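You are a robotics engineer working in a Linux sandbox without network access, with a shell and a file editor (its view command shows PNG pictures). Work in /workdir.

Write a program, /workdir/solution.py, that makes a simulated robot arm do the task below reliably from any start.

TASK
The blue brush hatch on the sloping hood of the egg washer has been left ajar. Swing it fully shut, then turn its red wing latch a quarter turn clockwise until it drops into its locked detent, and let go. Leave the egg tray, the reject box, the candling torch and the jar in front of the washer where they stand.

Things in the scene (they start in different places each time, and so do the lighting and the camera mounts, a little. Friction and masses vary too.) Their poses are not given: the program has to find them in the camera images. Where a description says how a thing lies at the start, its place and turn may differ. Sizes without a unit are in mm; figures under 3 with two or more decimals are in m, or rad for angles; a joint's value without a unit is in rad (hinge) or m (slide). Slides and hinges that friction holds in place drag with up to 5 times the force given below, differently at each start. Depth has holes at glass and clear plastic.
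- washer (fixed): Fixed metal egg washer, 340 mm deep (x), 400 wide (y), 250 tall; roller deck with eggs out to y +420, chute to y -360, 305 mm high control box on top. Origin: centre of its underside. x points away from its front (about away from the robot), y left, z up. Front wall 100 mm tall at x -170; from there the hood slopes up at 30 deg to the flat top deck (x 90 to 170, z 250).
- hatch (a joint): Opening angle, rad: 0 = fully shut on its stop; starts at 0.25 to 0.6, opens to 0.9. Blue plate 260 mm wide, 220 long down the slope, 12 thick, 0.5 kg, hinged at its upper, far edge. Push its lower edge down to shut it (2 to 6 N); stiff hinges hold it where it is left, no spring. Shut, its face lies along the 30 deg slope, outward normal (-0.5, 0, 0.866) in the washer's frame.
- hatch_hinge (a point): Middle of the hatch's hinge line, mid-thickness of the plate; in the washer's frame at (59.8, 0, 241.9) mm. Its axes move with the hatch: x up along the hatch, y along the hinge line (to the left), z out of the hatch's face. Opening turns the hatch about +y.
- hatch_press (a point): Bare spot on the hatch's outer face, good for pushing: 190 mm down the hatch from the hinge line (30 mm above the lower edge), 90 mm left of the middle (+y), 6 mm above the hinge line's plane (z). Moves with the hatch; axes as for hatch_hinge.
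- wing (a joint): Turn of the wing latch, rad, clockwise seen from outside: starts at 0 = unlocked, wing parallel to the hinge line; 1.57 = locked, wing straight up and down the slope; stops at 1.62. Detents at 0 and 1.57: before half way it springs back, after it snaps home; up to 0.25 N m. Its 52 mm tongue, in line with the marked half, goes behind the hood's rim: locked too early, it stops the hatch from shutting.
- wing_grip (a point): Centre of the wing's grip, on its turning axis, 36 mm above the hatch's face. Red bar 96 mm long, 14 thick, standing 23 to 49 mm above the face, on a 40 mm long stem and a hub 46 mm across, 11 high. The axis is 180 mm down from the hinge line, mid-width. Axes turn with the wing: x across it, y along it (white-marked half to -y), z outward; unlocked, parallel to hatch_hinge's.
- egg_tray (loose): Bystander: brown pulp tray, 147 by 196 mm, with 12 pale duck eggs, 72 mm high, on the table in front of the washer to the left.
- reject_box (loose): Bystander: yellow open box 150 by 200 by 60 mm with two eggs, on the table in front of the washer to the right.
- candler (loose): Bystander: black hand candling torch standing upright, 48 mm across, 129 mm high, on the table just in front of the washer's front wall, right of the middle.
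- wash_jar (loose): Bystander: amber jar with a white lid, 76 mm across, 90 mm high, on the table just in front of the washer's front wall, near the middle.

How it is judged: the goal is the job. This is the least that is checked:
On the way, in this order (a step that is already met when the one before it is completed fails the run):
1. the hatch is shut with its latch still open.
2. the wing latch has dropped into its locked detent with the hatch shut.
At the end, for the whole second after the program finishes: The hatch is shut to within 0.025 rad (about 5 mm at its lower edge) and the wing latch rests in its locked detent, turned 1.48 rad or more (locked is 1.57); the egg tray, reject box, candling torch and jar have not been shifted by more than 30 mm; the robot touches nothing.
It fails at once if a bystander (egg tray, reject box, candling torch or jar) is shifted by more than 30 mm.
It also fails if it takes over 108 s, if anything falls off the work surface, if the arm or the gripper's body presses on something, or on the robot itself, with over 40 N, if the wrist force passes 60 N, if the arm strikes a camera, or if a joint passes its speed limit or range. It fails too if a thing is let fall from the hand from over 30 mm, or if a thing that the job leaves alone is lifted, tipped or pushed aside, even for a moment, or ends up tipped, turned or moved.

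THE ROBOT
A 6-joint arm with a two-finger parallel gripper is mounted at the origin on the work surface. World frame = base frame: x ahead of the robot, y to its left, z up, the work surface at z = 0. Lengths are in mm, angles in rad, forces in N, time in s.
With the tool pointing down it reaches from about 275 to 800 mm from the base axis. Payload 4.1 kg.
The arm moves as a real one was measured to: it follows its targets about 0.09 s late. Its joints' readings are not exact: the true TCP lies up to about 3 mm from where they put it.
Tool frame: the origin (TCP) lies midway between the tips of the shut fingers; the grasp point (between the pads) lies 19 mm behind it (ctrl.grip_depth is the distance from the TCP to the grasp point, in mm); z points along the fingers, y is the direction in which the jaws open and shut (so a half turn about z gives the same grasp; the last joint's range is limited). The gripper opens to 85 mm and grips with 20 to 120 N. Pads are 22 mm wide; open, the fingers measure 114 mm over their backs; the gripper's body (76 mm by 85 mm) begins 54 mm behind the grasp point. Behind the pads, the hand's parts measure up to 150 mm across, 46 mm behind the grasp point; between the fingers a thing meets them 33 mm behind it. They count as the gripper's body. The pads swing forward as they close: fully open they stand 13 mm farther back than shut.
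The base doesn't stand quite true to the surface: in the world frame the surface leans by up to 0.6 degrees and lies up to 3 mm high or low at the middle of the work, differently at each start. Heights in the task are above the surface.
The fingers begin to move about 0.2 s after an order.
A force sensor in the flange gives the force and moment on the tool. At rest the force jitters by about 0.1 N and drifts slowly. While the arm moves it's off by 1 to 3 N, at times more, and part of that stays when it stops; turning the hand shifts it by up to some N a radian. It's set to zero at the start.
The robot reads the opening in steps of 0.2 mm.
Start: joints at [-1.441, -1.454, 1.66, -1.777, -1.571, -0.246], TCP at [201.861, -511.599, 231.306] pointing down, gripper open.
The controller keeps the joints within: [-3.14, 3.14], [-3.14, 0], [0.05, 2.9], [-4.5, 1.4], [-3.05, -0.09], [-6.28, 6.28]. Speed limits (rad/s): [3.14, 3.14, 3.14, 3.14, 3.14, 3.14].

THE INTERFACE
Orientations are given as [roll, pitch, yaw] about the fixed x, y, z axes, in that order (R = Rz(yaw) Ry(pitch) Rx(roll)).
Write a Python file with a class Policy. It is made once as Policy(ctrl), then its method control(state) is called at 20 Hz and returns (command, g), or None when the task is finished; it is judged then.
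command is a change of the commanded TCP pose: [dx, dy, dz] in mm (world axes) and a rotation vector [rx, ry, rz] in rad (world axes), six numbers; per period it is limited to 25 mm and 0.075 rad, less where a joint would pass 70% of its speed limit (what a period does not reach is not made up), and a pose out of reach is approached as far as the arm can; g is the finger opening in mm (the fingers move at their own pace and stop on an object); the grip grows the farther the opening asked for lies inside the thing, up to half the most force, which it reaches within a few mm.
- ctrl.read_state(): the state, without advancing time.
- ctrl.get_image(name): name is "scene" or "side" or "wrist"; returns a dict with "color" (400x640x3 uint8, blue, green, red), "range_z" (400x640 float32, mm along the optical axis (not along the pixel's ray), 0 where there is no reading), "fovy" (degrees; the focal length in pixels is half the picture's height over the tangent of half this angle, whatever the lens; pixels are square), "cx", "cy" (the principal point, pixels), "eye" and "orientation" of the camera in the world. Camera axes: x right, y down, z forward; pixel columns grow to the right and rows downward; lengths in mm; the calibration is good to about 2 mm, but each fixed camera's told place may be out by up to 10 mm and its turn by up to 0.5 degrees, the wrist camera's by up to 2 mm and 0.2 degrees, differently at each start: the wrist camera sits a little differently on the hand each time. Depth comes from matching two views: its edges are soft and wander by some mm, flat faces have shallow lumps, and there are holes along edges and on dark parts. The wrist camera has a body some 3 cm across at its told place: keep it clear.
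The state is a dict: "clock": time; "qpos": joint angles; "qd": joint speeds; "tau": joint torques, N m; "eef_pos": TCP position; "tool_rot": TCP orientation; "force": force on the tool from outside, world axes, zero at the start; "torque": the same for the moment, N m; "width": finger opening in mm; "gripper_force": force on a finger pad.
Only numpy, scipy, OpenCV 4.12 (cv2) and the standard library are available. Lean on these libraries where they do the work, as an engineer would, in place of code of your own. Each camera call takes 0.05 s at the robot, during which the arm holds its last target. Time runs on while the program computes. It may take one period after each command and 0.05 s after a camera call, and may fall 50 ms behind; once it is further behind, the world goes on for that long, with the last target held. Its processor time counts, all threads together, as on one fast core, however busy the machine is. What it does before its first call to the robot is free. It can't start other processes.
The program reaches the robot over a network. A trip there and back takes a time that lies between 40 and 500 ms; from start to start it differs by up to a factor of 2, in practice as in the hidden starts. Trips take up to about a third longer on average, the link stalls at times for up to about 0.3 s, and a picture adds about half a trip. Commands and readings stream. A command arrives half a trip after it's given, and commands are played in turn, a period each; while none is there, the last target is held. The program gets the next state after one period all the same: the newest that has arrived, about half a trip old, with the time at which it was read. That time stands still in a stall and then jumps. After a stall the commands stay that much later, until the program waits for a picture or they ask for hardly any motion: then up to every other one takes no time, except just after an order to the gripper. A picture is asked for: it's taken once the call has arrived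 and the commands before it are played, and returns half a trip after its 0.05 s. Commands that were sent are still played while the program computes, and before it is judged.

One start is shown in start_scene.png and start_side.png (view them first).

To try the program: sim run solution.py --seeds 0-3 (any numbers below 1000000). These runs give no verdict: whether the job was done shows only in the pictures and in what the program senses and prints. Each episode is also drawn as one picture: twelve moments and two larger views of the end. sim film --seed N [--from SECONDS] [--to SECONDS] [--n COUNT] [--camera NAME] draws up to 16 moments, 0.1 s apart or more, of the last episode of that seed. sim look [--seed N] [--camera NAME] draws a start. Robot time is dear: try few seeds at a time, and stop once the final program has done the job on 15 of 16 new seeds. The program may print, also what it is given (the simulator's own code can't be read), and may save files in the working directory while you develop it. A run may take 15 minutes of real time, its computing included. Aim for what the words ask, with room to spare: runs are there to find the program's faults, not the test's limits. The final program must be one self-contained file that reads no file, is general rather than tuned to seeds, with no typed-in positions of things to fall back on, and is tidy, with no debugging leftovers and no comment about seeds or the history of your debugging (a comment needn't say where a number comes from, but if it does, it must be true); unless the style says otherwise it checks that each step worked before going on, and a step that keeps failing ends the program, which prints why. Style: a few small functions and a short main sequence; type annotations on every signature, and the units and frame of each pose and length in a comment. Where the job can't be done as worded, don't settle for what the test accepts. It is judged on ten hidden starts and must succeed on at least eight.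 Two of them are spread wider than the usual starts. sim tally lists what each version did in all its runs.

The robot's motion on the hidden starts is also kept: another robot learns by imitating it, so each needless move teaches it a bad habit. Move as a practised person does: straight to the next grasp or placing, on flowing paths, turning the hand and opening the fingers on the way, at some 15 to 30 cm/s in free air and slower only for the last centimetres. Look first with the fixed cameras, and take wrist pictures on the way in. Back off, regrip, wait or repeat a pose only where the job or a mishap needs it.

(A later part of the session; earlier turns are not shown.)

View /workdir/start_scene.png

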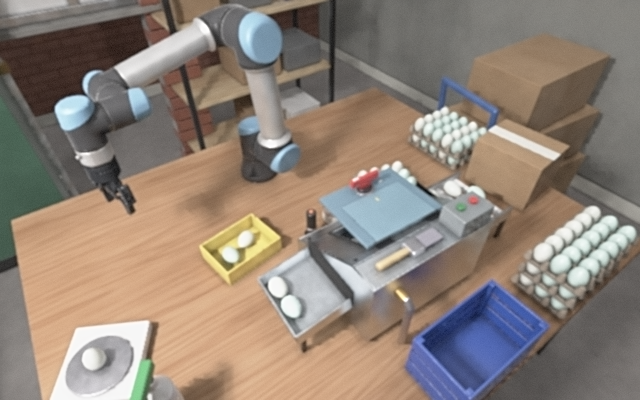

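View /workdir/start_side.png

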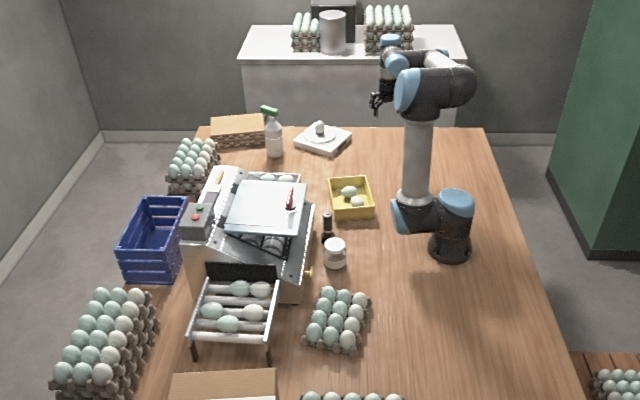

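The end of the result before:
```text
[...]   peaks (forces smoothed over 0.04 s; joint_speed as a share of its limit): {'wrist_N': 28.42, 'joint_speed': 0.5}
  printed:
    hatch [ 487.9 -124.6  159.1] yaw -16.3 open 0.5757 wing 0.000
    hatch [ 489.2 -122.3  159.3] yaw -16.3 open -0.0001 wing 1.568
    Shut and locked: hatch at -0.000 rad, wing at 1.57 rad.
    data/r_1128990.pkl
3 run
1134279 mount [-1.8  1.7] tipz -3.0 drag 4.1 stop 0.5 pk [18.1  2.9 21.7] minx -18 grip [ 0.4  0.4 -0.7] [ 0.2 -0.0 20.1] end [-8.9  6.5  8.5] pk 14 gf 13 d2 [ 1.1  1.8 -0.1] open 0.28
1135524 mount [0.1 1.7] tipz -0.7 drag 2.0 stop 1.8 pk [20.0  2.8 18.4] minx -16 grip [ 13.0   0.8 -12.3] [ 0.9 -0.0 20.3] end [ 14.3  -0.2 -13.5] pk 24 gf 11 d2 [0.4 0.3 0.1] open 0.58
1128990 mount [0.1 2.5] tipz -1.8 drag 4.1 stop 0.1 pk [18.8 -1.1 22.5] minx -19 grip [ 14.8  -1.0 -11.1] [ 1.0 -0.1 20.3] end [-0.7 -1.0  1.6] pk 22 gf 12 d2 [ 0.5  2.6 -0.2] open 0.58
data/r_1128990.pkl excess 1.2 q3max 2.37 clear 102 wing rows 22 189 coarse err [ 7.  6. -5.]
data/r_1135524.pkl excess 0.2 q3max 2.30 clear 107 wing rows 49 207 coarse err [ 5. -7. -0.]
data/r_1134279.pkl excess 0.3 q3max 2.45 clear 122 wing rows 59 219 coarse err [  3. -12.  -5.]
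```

```bash
cd /workdir; cat solution.py; sim run solution.py --seeds 100-107 | grep -v printed
```

```text
"""Shut the egg washer's hatch with the fingertips, then lock its wing latch.

Lengths are in mm, angles in rad, forces in N, times in s. A Pose is a 4x4 matrix, in the world
frame unless said otherwise. The face frame lies on the hatch's outer face, on the wing's axis:
x up along the hatch, y to the left along the hinge line, z out of the face.
"""
from itertools import chain
from typing import Any, Callable, Generator, Iterable, NamedTuple, Optional, Sequence, TypeVar

import cv2
import numpy as np
from scipy.interpolate import BPoly
from scipy.spatial.transform import Rotation, Slerp

Pose = np.ndarray
Path = Callable[[float], Pose]          # 0..1 -> TCP pose
Command = tuple[np.ndarray, float]      # (TCP change in mm and rad, world axes; opening in mm)
Steps = Generator[Command, None, None]
Seen = TypeVar("Seen")

PERIOD = 0.05                           # s
ATTEMPTS = 3

# The washer; mm, in the face frame unless said otherwise.
SLOPE = np.radians(30)                  # rad, of the hood above the horizontal
HINGE_HEIGHT = 241.9                    # above the work surface
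HINGE = np.array([180.0, 0.0, -6.0])
HOOD_BELOW_HINGE = 8.0                  # along the shut hatch's normal
PRESS = np.array([-10.0, 90.0, 0.0])
PRESS_RADIUS = HINGE[0] - PRESS[0]
LOWER_EDGE = -40.0                      # x
WING_TOP = 49.0                         # z
WING_LENGTH = 96.0
WING_THICKNESS = 14.0
LOCKED = np.pi / 2                      # rad, clockwise

# The hand; TCP places in mm in the face frame.
VIEW = np.array([-10.0, 55.0, 125.0])   # puts the wrist camera over the wing
VIEW_SHIFT = np.array([-90.0, 0, 0])    # per rad of opening: to see the hood past the lower edge
GRIP = np.array([0.0, 0.0, 20.0])       # pads on the wing, tips clear of the hub
STRADDLE = 36.0                         # mm of opening round the wing
SQUEEZE = 0.4                           # mm inside the wing: a light grip that lets the pads slide
PAD_SIDE = 12.3                         # mm, tool x at which wrist depth should show the pads' side
RETREAT = np.array([-55.0, 0, -100.0])  # mm, tool frame: along the wing and away from the hatch

FREE_SPEED, NEAR_SPEED, TOUCH_SPEED, CREEP_SPEED = 280.0, 150.0, 50.0, 3.0     # mm/s
SLIDE_SPEED = 120.0                     # mm/s: leaves the fingers time to open before the wing
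ACCELERATION = 600.0                    # mm/s^2
TURN_LENGTH = 120.0                     # mm of travel that a rad of turning counts for
STOP_MARGIN = 3.5                       # mm before the hatch's expected stop where creeping starts
STOP_WINDOW = 8.0                       # mm either side of the expected stop in which it may be felt
CREEP_SLANT = 2.0                       # mm down the slope per mm of creep: the arm yields more so
STOP_FORCE = 5.0                        # N above the hinges' drag
MAX_FORCE = 50.0                        # N
SHUT_TOLERANCE, WING_TOLERANCE = 0.015, 0.07    # rad


class StepFailed(Exception):
    """A step did not have the effect it should have."""


class Hatch(NamedTuple):
    shut: Pose          # the face frame when the hatch is shut
    opening: float      # rad
    wing: float         # rad, clockwise from unlocked


# ---------------------------------------------------------------- geometry

def pose(position: Sequence[float] = (0, 0, 0), rpy: Sequence[float] = (0, 0, 0)) -> Pose:
    """Pose from a position (mm) and roll, pitch, yaw (rad)."""
    result = np.eye(4)
    result[:3, :3] = Rotation.from_euler("xyz", rpy).as_matrix()
    result[:3, 3] = position
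    return result


def to_frame(frame: Pose, points: np.ndarray) -> np.ndarray:
    """World points (mm) in the given frame."""
    return (points - frame[:3, 3]) @ frame[:3, :3]


def swung(face: Pose, angle: float) -> Pose:
    """The face frame after the hatch opens by a further angle (rad)."""
    return face @ pose(HINGE, (0, angle, 0)) @ pose(-HINGE)


def opening_by_tilt(face: Pose) -> float:
    """The hatch's opening (rad) if the washer stands level."""
    return SLOPE - np.arcsin(face[2, 0])


def hand(face: Pose, place: np.ndarray, turn: float = 0.0) -> Pose:
    """TCP at place (mm, face frame), pointing into the face, jaws across a wing turned by turn."""
    return face @ pose(place, (np.pi, 0, -np.pi / 2 - turn))


def curve(start: Pose, end: Pose, *via: np.ndarray) -> Path:
    """Bezier curve with control points via (mm, world); the hand turns evenly on the way."""
    place = BPoly(np.array([start[:3, 3], *via, end[:3, 3]])[:, None], [0, 1])
    turn = Slerp([0, 1], Rotation.from_matrix([start[:3, :3], end[:3, :3]]))
    return lambda u: pose(place(u), turn(u).as_euler("xyz"))


# ---------------------------------------------------------------- perception

def point_cloud(image: dict) -> np.ndarray:
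    """World point (mm) of each pixel, NaN where there is no depth."""
    depth = np.where(image["range_z"] > 0, image["range_z"], np.nan)
    focal = depth.shape[0] / 2 / np.tan(np.radians(image["fovy"]) / 2)
    row, col = np.indices(depth.shape)
    local = np.dstack([(col - image["cx"]) / focal * depth, (row - image["cy"]) / focal * depth, depth])
    camera = pose(image["eye"], image["orientation"])
    return local @ camera[:3, :3].T + camera[:3, 3]


def require(mask: np.ndarray, count: int, what: str) -> np.ndarray:
    """The mask, provided that it holds at least count pixels."""
    if np.count_nonzero(mask) < count:
        raise StepFailed(f"cannot see {what}")
    return mask


def largest_blob(mask: np.ndarray) -> np.ndarray:
    _, labels, stats, _ = cv2.connectedComponentsWithStats(mask.astype(np.uint8))
    return labels == 1 + stats[1:, cv2.CC_STAT_AREA].argmax()


def fit_plane(points: np.ndarray, tolerance: float) -> tuple[np.ndarray, np.ndarray]:
    """Centre (mm, world) and upward normal of the plane with most points within tolerance (mm)."""
    rng = np.random.default_rng(0)
    sample, triples = rng.choice(points, 400), rng.choice(points, (150, 3))
    normals = np.cross(triples[:, 1] - triples[:, 0], triples[:, 2] - triples[:, 0])
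    normals /= np.linalg.norm(normals, axis=1, keepdims=True) + 1e-9
    support = (abs(sample @ normals.T - (normals * triples[:, 0]).sum(1)) < tolerance).sum(0)
    best = np.argmax(support * (abs(normals[:, 2]) > 0.7))
    centre, normal = triples[best, 0], normals[best]
    for _ in range(3):
        inliers = points[abs((points - centre) @ normal) < tolerance]
        centre, normal = inliers.mean(0), np.linalg.eigh(np.cov(inliers.T))[1][:, 0]
    return centre, normal * np.sign(normal[2])


def plane_frame(origin: np.ndarray, normal: np.ndarray, left: np.ndarray) -> Pose:
    """Frame at origin (mm, world) with z along normal and y as near as can be to left."""
    up = np.cross(left, normal)
    up /= np.linalg.norm(up)
    frame = pose(origin)
    frame[:3, :3] = np.column_stack([up, np.cross(normal, up), normal])
    return frame


def find_face(image: dict) -> Pose:
    """Rough face frame from a fixed camera: the plate under the largest red thing at hood height."""
    cloud = point_cloud(image)
    hue, saturation, _ = cv2.split(cv2.cvtColor(image["color"], cv2.COLOR_BGR2HSV))
    red = ((hue < 6) | (hue > 168)) & (saturation > 60)
    in_reach = (cloud[..., 0] > 0) & (np.hypot(cloud[..., 0], cloud[..., 1]) < 800)
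    red &= in_reach & (abs(cloud[..., 2] - HINGE_HEIGHT - 30) < 110)
    wing = np.median(cloud[largest_blob(require(red, 30, "the red wing"))], axis=0)

    distance = np.linalg.norm(cloud - wing, axis=2)
    centre, normal = fit_plane(cloud[require(distance < 130, 500, "the hatch")], 4.0)
    flat = (abs((cloud - centre) @ normal) < 6) & (distance < 165)
    flat = cv2.morphologyEx(flat.astype(np.uint8), cv2.MORPH_OPEN, np.ones((3, 3)))
    plate = cloud[largest_blob(require(flat, 500, "the hatch"))]
    yaw = np.radians((cv2.minAreaRect(plate[:, :2].astype(np.float32))[2] + 45) % 90 - 45)
    face = plane_frame(centre, normal, np.array([-np.sin(yaw), np.cos(yaw), 0]))
    low, high = np.percentile(to_frame(face, plate), [0.3, 99.7], axis=0)
    if not 200 < high[1] - low[1] < 300:
        raise StepFailed("the plate under the red wing is not as wide as the hatch")
    face = face @ pose((low[0] - LOWER_EDGE, (low[1] + high[1]) / 2, 0))
    face[2, 3] += HINGE_HEIGHT - (face @ pose(HINGE))[2, 3]
    return face


def measure_face(cloud: np.ndarray, guess: Pose) -> tuple[Pose, float]:
    """Face frame (with the guess's heading) and the wing's turn in it, from wrist camera points."""
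    x, y, z = cv2.split(to_frame(guess, cloud))
    # The strip along the lower edge lies clear of the hatch's raised panel and the hub.
    strip = (abs(z) < 20) & (x > -32) & (x < 20) & (abs(y) > 40) & (abs(y) < 120)
    panel = (abs(z) < 20) & (x > 40) & (x < 150) & (abs(y) < 95)
    _, normal = fit_plane(cloud[require(panel, 300, "the hatch's panel")], 1.2)
    height = cloud @ normal - np.median(cloud[require(strip, 300, "the hatch's face")] @ normal)

    top = largest_blob(require((abs(height - WING_TOP) < 8) & (np.hypot(x, y) < 90), 400, "the wing"))
    foot = cloud[top] - np.outer(height[top], normal)
    face = plane_frame(foot.mean(0), normal, guess[:3, 1])
    outline = to_frame(face, foot)
    along = np.linalg.eigh(np.cov(outline.T))[1][:, 2]
    across = np.cross(along, (0, 0, 1))
    ends, sides = np.percentile(outline @ along, [0.3, 99.7]), np.percentile(outline @ across, [2, 98])
    if abs(np.ptp(ends) - WING_LENGTH) > 12:
        raise StepFailed("cannot see the whole wing")
    turn = (np.arctan2(along[0], along[1]) + np.pi / 4) % np.pi - np.pi / 4
    return face @ pose(along * ends.mean() + across * sides.mean()), turn


def measure_opening(cloud: np.ndarray, face: Pose) -> float:
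    """Angle (rad) between the hatch and the hood round it; by its tilt if it hides the hood."""
    rough = opening_by_tilt(face)
    x, y, z = cv2.split(to_frame(swung(face, -rough) @ pose(HINGE), cloud))
    z = z + HOOD_BELOW_HINGE
    rim = ((abs(y) > 140) | (x < -228)) & (abs(y) < 190) & (x > -260) & (x < -80)
    hood = rim & (abs(z) < 6)
    return rough + np.median(z[hood] / x[hood]) if hood.sum() > 300 else rough


def mount_error(image: dict, tcp: Pose) -> np.ndarray:
    """How far the wrist camera sees the shut pads beside their true place (mm, tool frame)."""
    x, y, z = to_frame(tcp, point_cloud(image)[image["range_z"] > 0]).T
    tips = (abs(x - PAD_SIDE) < 5) & (abs(y) < 12) & (z > -28) & (z < -8)
    side = np.median(x[require(tips & (abs(y) < 4), 50, "the fingertips")])
    middle = np.percentile(y[tips & (abs(x - side) < 1.2)], [10, 90]).mean()
    return np.array([side - PAD_SIDE, middle, 0.0])


def measure_hatch(image: dict, guess: Pose, shut_hand: Optional[Pose] = None) -> Hatch:
    """The hatch from a wrist picture, given a guess of its face frame.

    For the first look, shut_hand is the TCP pose: the shut pads then correct the camera's place,
    and the wing, still unlocked, corrects the guess's heading.
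    """
    cloud = point_cloud(image)
    if shut_hand is not None:
        cloud = cloud - shut_hand[:3, :3] @ mount_error(image, shut_hand)
    face = guess
    for _ in range(2):
        face, turn = measure_face(cloud, face)
        if shut_hand is not None:
            face, turn = face @ pose(rpy=(0, 0, -turn)), 0.0
    opening = measure_opening(cloud, face)
    return Hatch(swung(face, -opening), opening, turn)


def look(ctrl: Any, camera: str, measure: Callable[..., Seen], *hints: Pose) -> Seen:
    """What measure finds in a picture from camera; a picture that it fails on is taken again."""
    for _ in range(ATTEMPTS - 1):
        try:
            return measure(ctrl.get_image(camera), *hints)
        except StepFailed as failure:
            print(f"Looking again: {failure}.")
    return measure(ctrl.get_image(camera), *hints)


# ---------------------------------------------------------------- motion

class Arm:
    """The commanded TCP pose and finger opening (mm), and the newest reading."""

    def __init__(self, state: dict) -> None:
        self.state = state
        self.target = pose(state["eef_pos"], state["tool_rot"])
        self.opening = float(state["width"])

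    def step(self, target: Pose) -> Command:
        shift = target[:3, 3] - self.target[:3, 3]
        turn = Rotation.from_matrix(target[:3, :3] @ self.target[:3, :3].T).as_rotvec()
        self.target = target
        return np.concatenate([shift, turn]), self.opening

    def hold(self, seconds: float) -> Steps:
        for _ in range(round(seconds / PERIOD)):
            yield self.step(self.target)

    def follow(self, path: Path, speed: float, enter: float = 0.0, leave: float = 0.0) -> Steps:
        """Run along path at up to speed, entering and leaving it at the speeds given (mm/s)."""
        u = (1 - np.cos(np.linspace(0, np.pi, 31))) / 2
        poses = np.array([path(value) for value in u])
        turns = Rotation.from_matrix(poses[:, :3, :3])
        lengths = np.maximum(np.linalg.norm(np.diff(poses[:, :3, 3], axis=0), axis=1),
                             TURN_LENGTH * (turns[1:] * turns[:-1].inv()).magnitude()) + 1e-6
        done = np.r_[0, np.cumsum(lengths)]
        speeds = np.minimum(speed, np.sqrt(np.minimum(enter ** 2 + 2 * ACCELERATION * done,
                                                      leave ** 2 + 2 * ACCELERATION * (done[-1] - done))))
        times = np.r_[0, np.cumsum(2 * lengths / (speeds[1:] + speeds[:-1]))]
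        for time in np.linspace(0, times[-1], int(np.ceil(times[-1] / PERIOD)) + 1)[1:]:
            yield self.step(path(np.interp(time, times, u)))

    def guarded(self, steps: Iterable[Command], doing: str) -> Steps:
        """Pass steps on as long as the force on the tool stays moderate."""
        for command in steps:
            yield command
            if np.linalg.norm(self.state["force"]) > MAX_FORCE:
                raise StepFailed(f"too much force while {doing}")


# ---------------------------------------------------------------- the job

def approach(arm: Arm, face: Pose) -> Steps:
    """Arc over the wing to the viewing place, shutting the fingers on the way."""
    view = hand(face, VIEW + VIEW_SHIFT * opening_by_tilt(face))
    start, end = arm.target[:3, 3], view[:3, 3]
    via = [np.r_[(start + share * (end - start))[:2], end[2]] for share in (0.3, 0.8)]
    arm.opening = 0.0
    yield from arm.follow(curve(arm.target, view, *via), FREE_SPEED)
    yield from arm.hold(0.1)


def creep(arm: Arm, shut: Pose) -> Steps:
    """Inch the fingertips into the nearly shut hatch, waiting whenever the readings stall."""
    inch = pose(shut[:3, :3] @ (-CREEP_SLANT, 0, -1) * CREEP_SPEED * PERIOD)
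    clocks = [None, None]
    while to_frame(shut, arm.target[:3, 3])[2] > -STOP_WINDOW:
        clocks.append(arm.state["clock"])
        yield arm.step(arm.target if clocks[-1] == clocks[-3] else inch @ arm.target)


def shut_hatch(arm: Arm, hatch: Hatch) -> Steps:
    """Push the hatch round its hinge with the fingertips until its stop is felt."""
    def pressing(gap: float) -> Pose:
        """TCP on the press spot when that is gap (mm of arc) from shut."""
        return hand(swung(hatch.shut, gap / PRESS_RADIUS), PRESS)

    ajar = hatch.opening * PRESS_RADIUS
    above, touched = ajar + STOP_WINDOW, max(ajar - STOP_MARGIN, STOP_MARGIN)
    arm.opening = 0.0
    yield from arm.follow(curve(arm.target, pressing(above), pressing(above + 45)[:3, 3]),
                          NEAR_SPEED, leave=TOUCH_SPEED)
    yield from arm.follow(curve(arm.target, pressing(touched)), TOUCH_SPEED, TOUCH_SPEED, TOUCH_SPEED)
    swing = arm.follow(lambda u: pressing(touched + u * (STOP_MARGIN - touched)),
                       NEAR_SPEED, TOUCH_SPEED, CREEP_SPEED)
    drags = [arm.state["force"] @ hatch.shut[:3, 2]]
    for command in arm.guarded(chain(swing, creep(arm, hatch.shut)), "pushing the hatch"):
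        yield command
        height = to_frame(hatch.shut, arm.state["eef_pos"])[2]
        push = arm.state["force"] @ hatch.shut[:3, 2]
        if STOP_WINDOW < height < 0.8 * touched:
            drags.append(push)
        elif height < STOP_WINDOW and push > np.median(drags) + STOP_FORCE:
            return
    raise StepFailed("the hatch did not meet its stop")


def grip_wing(arm: Arm, shut: Pose) -> Generator[Command, None, bool]:
    """Lift off, slide the open fingers along the wing and close them; True if they hold it."""
    grip = hand(shut, GRIP)
    lifted = hand(shut, np.array([GRIP[0], PRESS[1], GRIP[2] + 5]))[:3, 3]
    arm.opening = STRADDLE
    for command in arm.follow(curve(arm.target, grip, lifted, lifted), SLIDE_SPEED):
        yield command
        if np.linalg.norm(arm.target[:3, 3] - grip[:3, 3]) < 12:    # the fingers start late
            arm.opening = WING_THICKNESS - SQUEEZE
    for command in arm.hold(2.0):
        yield command
        if abs(arm.state["width"] - WING_THICKNESS) < 2 and arm.state["gripper_force"] > 3:
            return True
    return False


def turn_wing(arm: Arm, shut: Pose) -> Steps:
    """Turn the wing to its locked detent, about the place to which the grip has drawn the hand."""
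    axis = np.r_[to_frame(shut, arm.state["eef_pos"])[0], GRIP[1:]]
    turn = arm.follow(curve(arm.target, hand(shut, axis, LOCKED)), NEAR_SPEED)
    yield from arm.guarded(turn, "turning the wing")


def let_go(arm: Arm) -> Steps:
    """Open the fingers and draw back, which brings the wing into the wrist camera's view."""
    arm.opening = STRADDLE
    yield from arm.hold(0.2)
    yield from arm.follow(curve(arm.target, arm.target @ pose(RETREAT)), FREE_SPEED)


def job(ctrl: Any, arm: Arm) -> Steps:
    face = look(ctrl, "scene", find_face)
    yield from approach(arm, face)
    hatch = look(ctrl, "wrist", measure_hatch, face, arm.target)
    for _ in range(ATTEMPTS):
        try:
            yield from shut_hatch(arm, hatch)
            if (yield from grip_wing(arm, hatch.shut)):
                yield from turn_wing(arm, hatch.shut)
        except StepFailed:
            yield from let_go(arm)
            raise
        yield from let_go(arm)
        hatch = look(ctrl, "wrist", measure_hatch, hatch.shut)._replace(shut=hatch.shut)
        found = f"hatch at {hatch.opening:.3f} rad, wing at {hatch.wing:.2f} rad"
        if hatch.opening < SHUT_TOLERANCE and hatch.wing > LOCKED - WING_TOLERANCE:
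            print(f"Shut and locked: {found}.")
            return
        if hatch.wing > WING_TOLERANCE:
            raise StepFailed(f"the latch is jammed: {found}")
        print(f"Still unlocked: {found}.")
    raise StepFailed(f"the wing would not lock in {ATTEMPTS} attempts")


class Policy:
    def __init__(self, ctrl: Any) -> None:
        self.arm = Arm(ctrl.read_state())
        self.steps = job(ctrl, self.arm)

    def control(self, state: dict) -> Optional[Command]:
        self.arm.state = state
        try:
            return next(self.steps, None)
        except StepFailed as failure:
            print(f"Giving up: {failure}.")
            return None
seed 100: ran (14.82 s)
  peaks (forces smoothed over 0.04 s; joint_speed as a share of its limit): {'wrist_N': 27.31, 'joint_speed': 0.49}
    Shut and locked: hatch at -0.001 rad, wing at 1.57 rad.
seed 101: ran (14.75 s)
  peaks (forces smoothed over 0.04 s; joint_speed as a share of its limit): {'wrist_N': 26.41, 'joint_speed': 0.5}
    Shut and locked: hatch at -0.001 rad, wing at 1.57 rad.
seed 102: ran (13.17 s)
  peaks (forces smoothed over 0.04 s; joint_speed as a share of its limit): {'wrist_N': 22.03, 'joint_speed': 0.5}
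    Shut and locked: hatch at -0.001 rad, wing at 1.57 rad.
seed 103: ran (13.47 s)
  peaks (forces smoothed over 0.04 s; joint_speed as a share of its limit): {'wrist_N': 27.85, 'joint_speed': 0.48}
    Shut and locked: hatch at -0.000 rad, wing at 1.57 rad.
seed 104: ran (13.71 s)
  peaks (forces smoothed over 0.04 s; joint_speed as a share of its limit): {'wrist_N': 22.7, 'joint_speed': 0.49}
    Shut and locked: hatch at -0.000 rad, wing at 1.56 rad.
seed 105: ran (14.29 s, 0.05 s of it while the program computed)
  peaks (forces smoothed over 0.04 s; joint_speed as a share of its limit): {'wrist_N': 25.26, 'joint_speed': 0.47}
    Shut and locked: hatch at -0.001 rad, wing at 1.57 rad.
seed 106: ran (15.43 s, 0.05 s of it while the program computed)
  peaks (forces smoothed over 0.04 s; joint_speed as a share of its limit): {'wrist_N': 28.36, 'joint_speed': 0.5}
    Shut and locked: hatch at -0.001 rad, wing at 1.57 rad.
seed 107: ran (14.43 s)
  peaks (forces smoothed over 0.04 s; joint_speed as a share of its limit): {'wrist_N': 26.45, 'joint_speed': 0.49}
    Shut and locked: hatch at -0.001 rad, wing at 1.56 rad.
seed 100 drawn, picture: /workdir/pics/film_74_100.png
seed 101 drawn, picture: /workdir/pics/film_74_101.png
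seed 102 drawn, picture: /workdir/pics/film_74_102.png
seed 103 drawn, picture: /workdir/pics/film_74_103.png
seed 104 drawn, picture: /workdir/pics/film_74_104.png
seed 105 drawn, picture: /workdir/pics/film_74_105.png
seed 106 drawn, picture: /workdir/pics/film_74_106.png
seed 107 drawn, picture: /workdir/pics/film_74_107.png
8 run
```

```bash
cd /workdir; sim run solution.py --seeds 108-115 | grep -v -e printed -e drawn; sim tally; python3 -c "
import cv2,glob,numpy as np
r=[cv2.resize(cv2.imread(glob.glob(f'pics/film_*_{s}.png')[-1])[675:],(640,245)) for s in range(100,116)]; r+=[r[0]*0]*2
cv2.imwrite('pics/a.png',np.vstack([np.hstack(r[i:i+3]) for i in range(0,18,3)]))"
```

View /workdir/pics/a.png

```text
seed 108: ran (13.48 s)
  peaks (forces smoothed over 0.04 s; joint_speed as a share of its limit): {'wrist_N': 31.42, 'joint_speed': 0.44}
    Shut and locked: hatch at -0.001 rad, wing at 1.57 rad.
seed 109: ran (15.17 s, 0.05 s of it while the program computed)
  peaks (forces smoothed over 0.04 s; joint_speed as a share of its limit): {'wrist_N': 29.17, 'joint_speed': 0.47}
    Shut and locked: hatch at -0.001 rad, wing at 1.57 rad.
seed 110: ran (14.73 s)
  peaks (forces smoothed over 0.04 s; joint_speed as a share of its limit): {'wrist_N': 24.12, 'joint_speed': 0.48}
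    Shut and locked: hatch at -0.001 rad, wing at 1.57 rad.
seed 111: ran (15.54 s, 0.05 s of it while the program computed)
  peaks (forces smoothed over 0.04 s; joint_speed as a share of its limit): {'wrist_N': 29.02, 'joint_speed': 0.51}
    Shut and locked: hatch at -0.001 rad, wing at 1.56 rad.
seed 112: ran (14.42 s)
  peaks (forces smoothed over 0.04 s; joint_speed as a share of its limit): {'wrist_N': 29.6, 'joint_speed': 0.49}
    Shut and locked: hatch at -0.001 rad, wing at 1.57 rad.
seed 113: ran (13.37 s)
  peaks (forces smoothed over 0.04 s; joint_speed as a share of its limit): {'wrist_N': 21.74, 'joint_speed': 0.47}
    Shut and locked: hatch at -0.000 rad, wing at 1.57 rad.
seed 114: ran (13.02 s)
  peaks (forces smoothed over 0.04 s; joint_speed as a share of its limit): {'wrist_N': 23.38, 'joint_speed': 0.49}
    Shut and locked: hatch at -0.001 rad, wing at 1.56 rad.
seed 115: ran (12.89 s)
  peaks (forces smoothed over 0.04 s; joint_speed as a share of its limit): {'wrist_N': 27.54, 'joint_speed': 0.48}
    Shut and locked: hatch at -0.001 rad, wing at 1.57 rad.
8 run
version 1, grab.py: 6 runs, on seeds 0-5; peak wrist force 0 N, highest fall 0 mm, largest shift of a thing to be left alone 0 mm
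version 2, hov.py: 6 runs, on seeds 2-7; peak wrist force 2 N, highest fall 0 mm, largest shift of a thing to be left alone 0 mm
version 3, dbg.py: 1 runs, on seeds 2; peak wrist force 51 N, highest fall 0 mm, largest shift of a thing to be left alone 0 mm
version 4, dbg.py: 6 runs, on seeds 0-5; peak wrist force 32 N, highest fall 0 mm, largest shift of a thing to be left alone 0 mm
version 5, dbg.py: 4 runs, on seeds 0,4,6-7; peak wrist force 46 N, highest fall 0 mm, largest shift of a thing to be left alone 0 mm
version 6, dbg.py: 8 runs, on seeds 4,8-11,35,41,46; peak wrist force 37 N, highest fall 0 mm, largest shift of a thing to be left alone 0 mm
version 7, grab.py: 30 runs, on seeds 20-49; peak wrist force 0 N, highest fall 0 mm, largest shift of a thing to be left alone 0 mm
version 8, fault.py: 1 runs, on seeds 29; peak wrist force 61 N, highest fall 0 mm, largest shift of a thing to be left alone 0 mm
version 9, fault.py: 1 runs, on seeds 29; peak wrist force 30 N, highest fall 0 mm, largest shift of a thing to be left alone 0 mm
version 10, dbg.py: 3 runs, on seeds 4,27,35; peak wrist force 30 N, highest fall 0 mm, largest shift of a thing to be left alone 0 mm
version 11, solution.py as it stands: 16 runs, on seeds 100-115; peak wrist force 31 N, highest fall 0 mm, largest shift of a thing to be left alone 0 mm
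```

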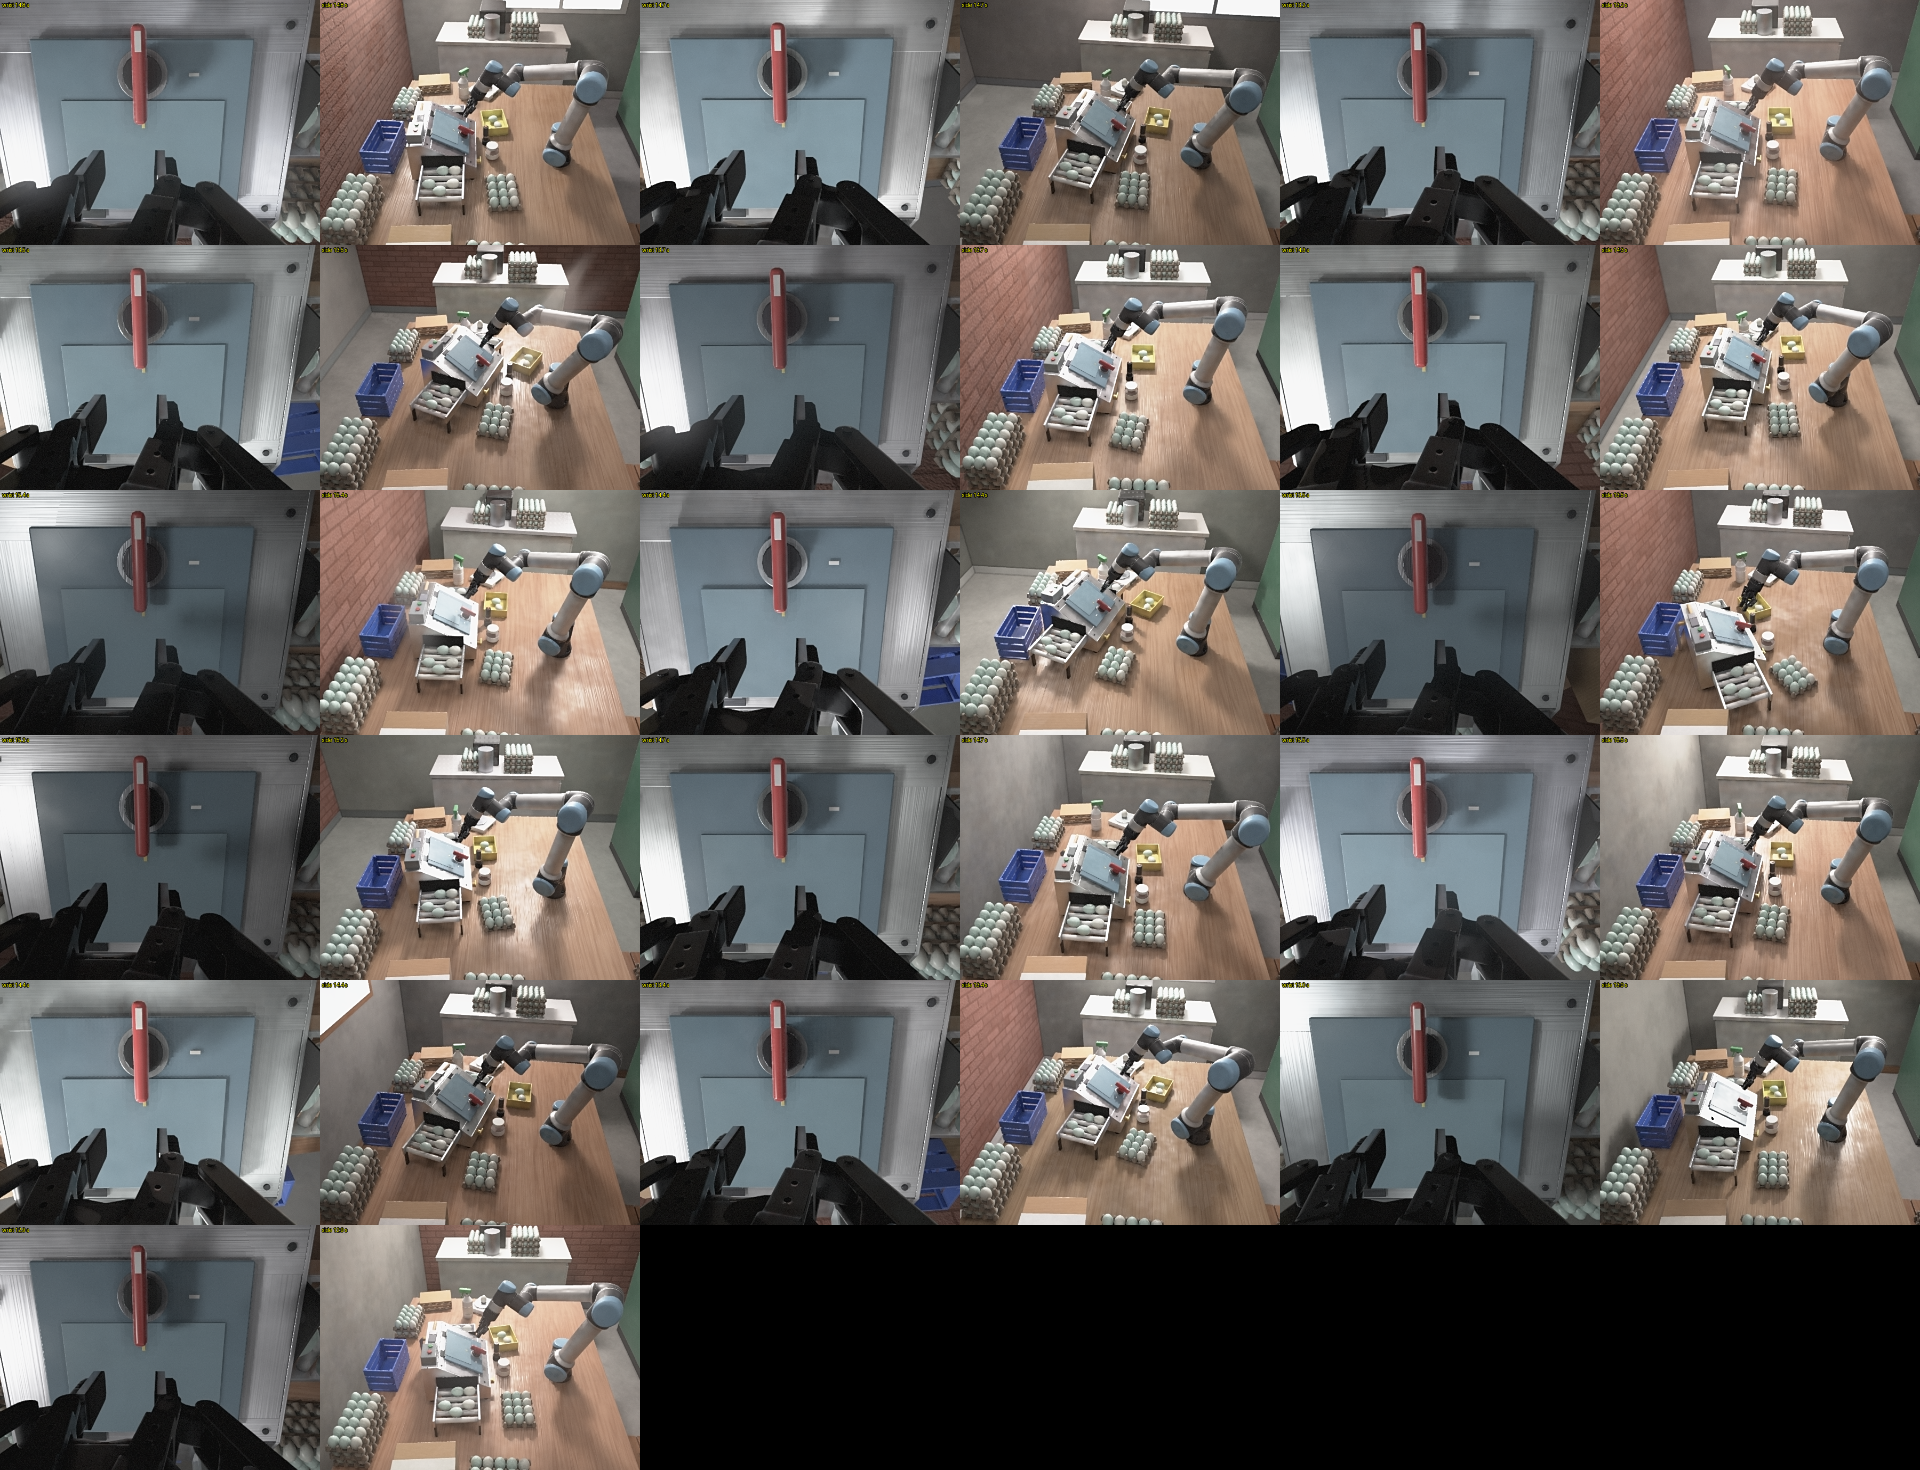

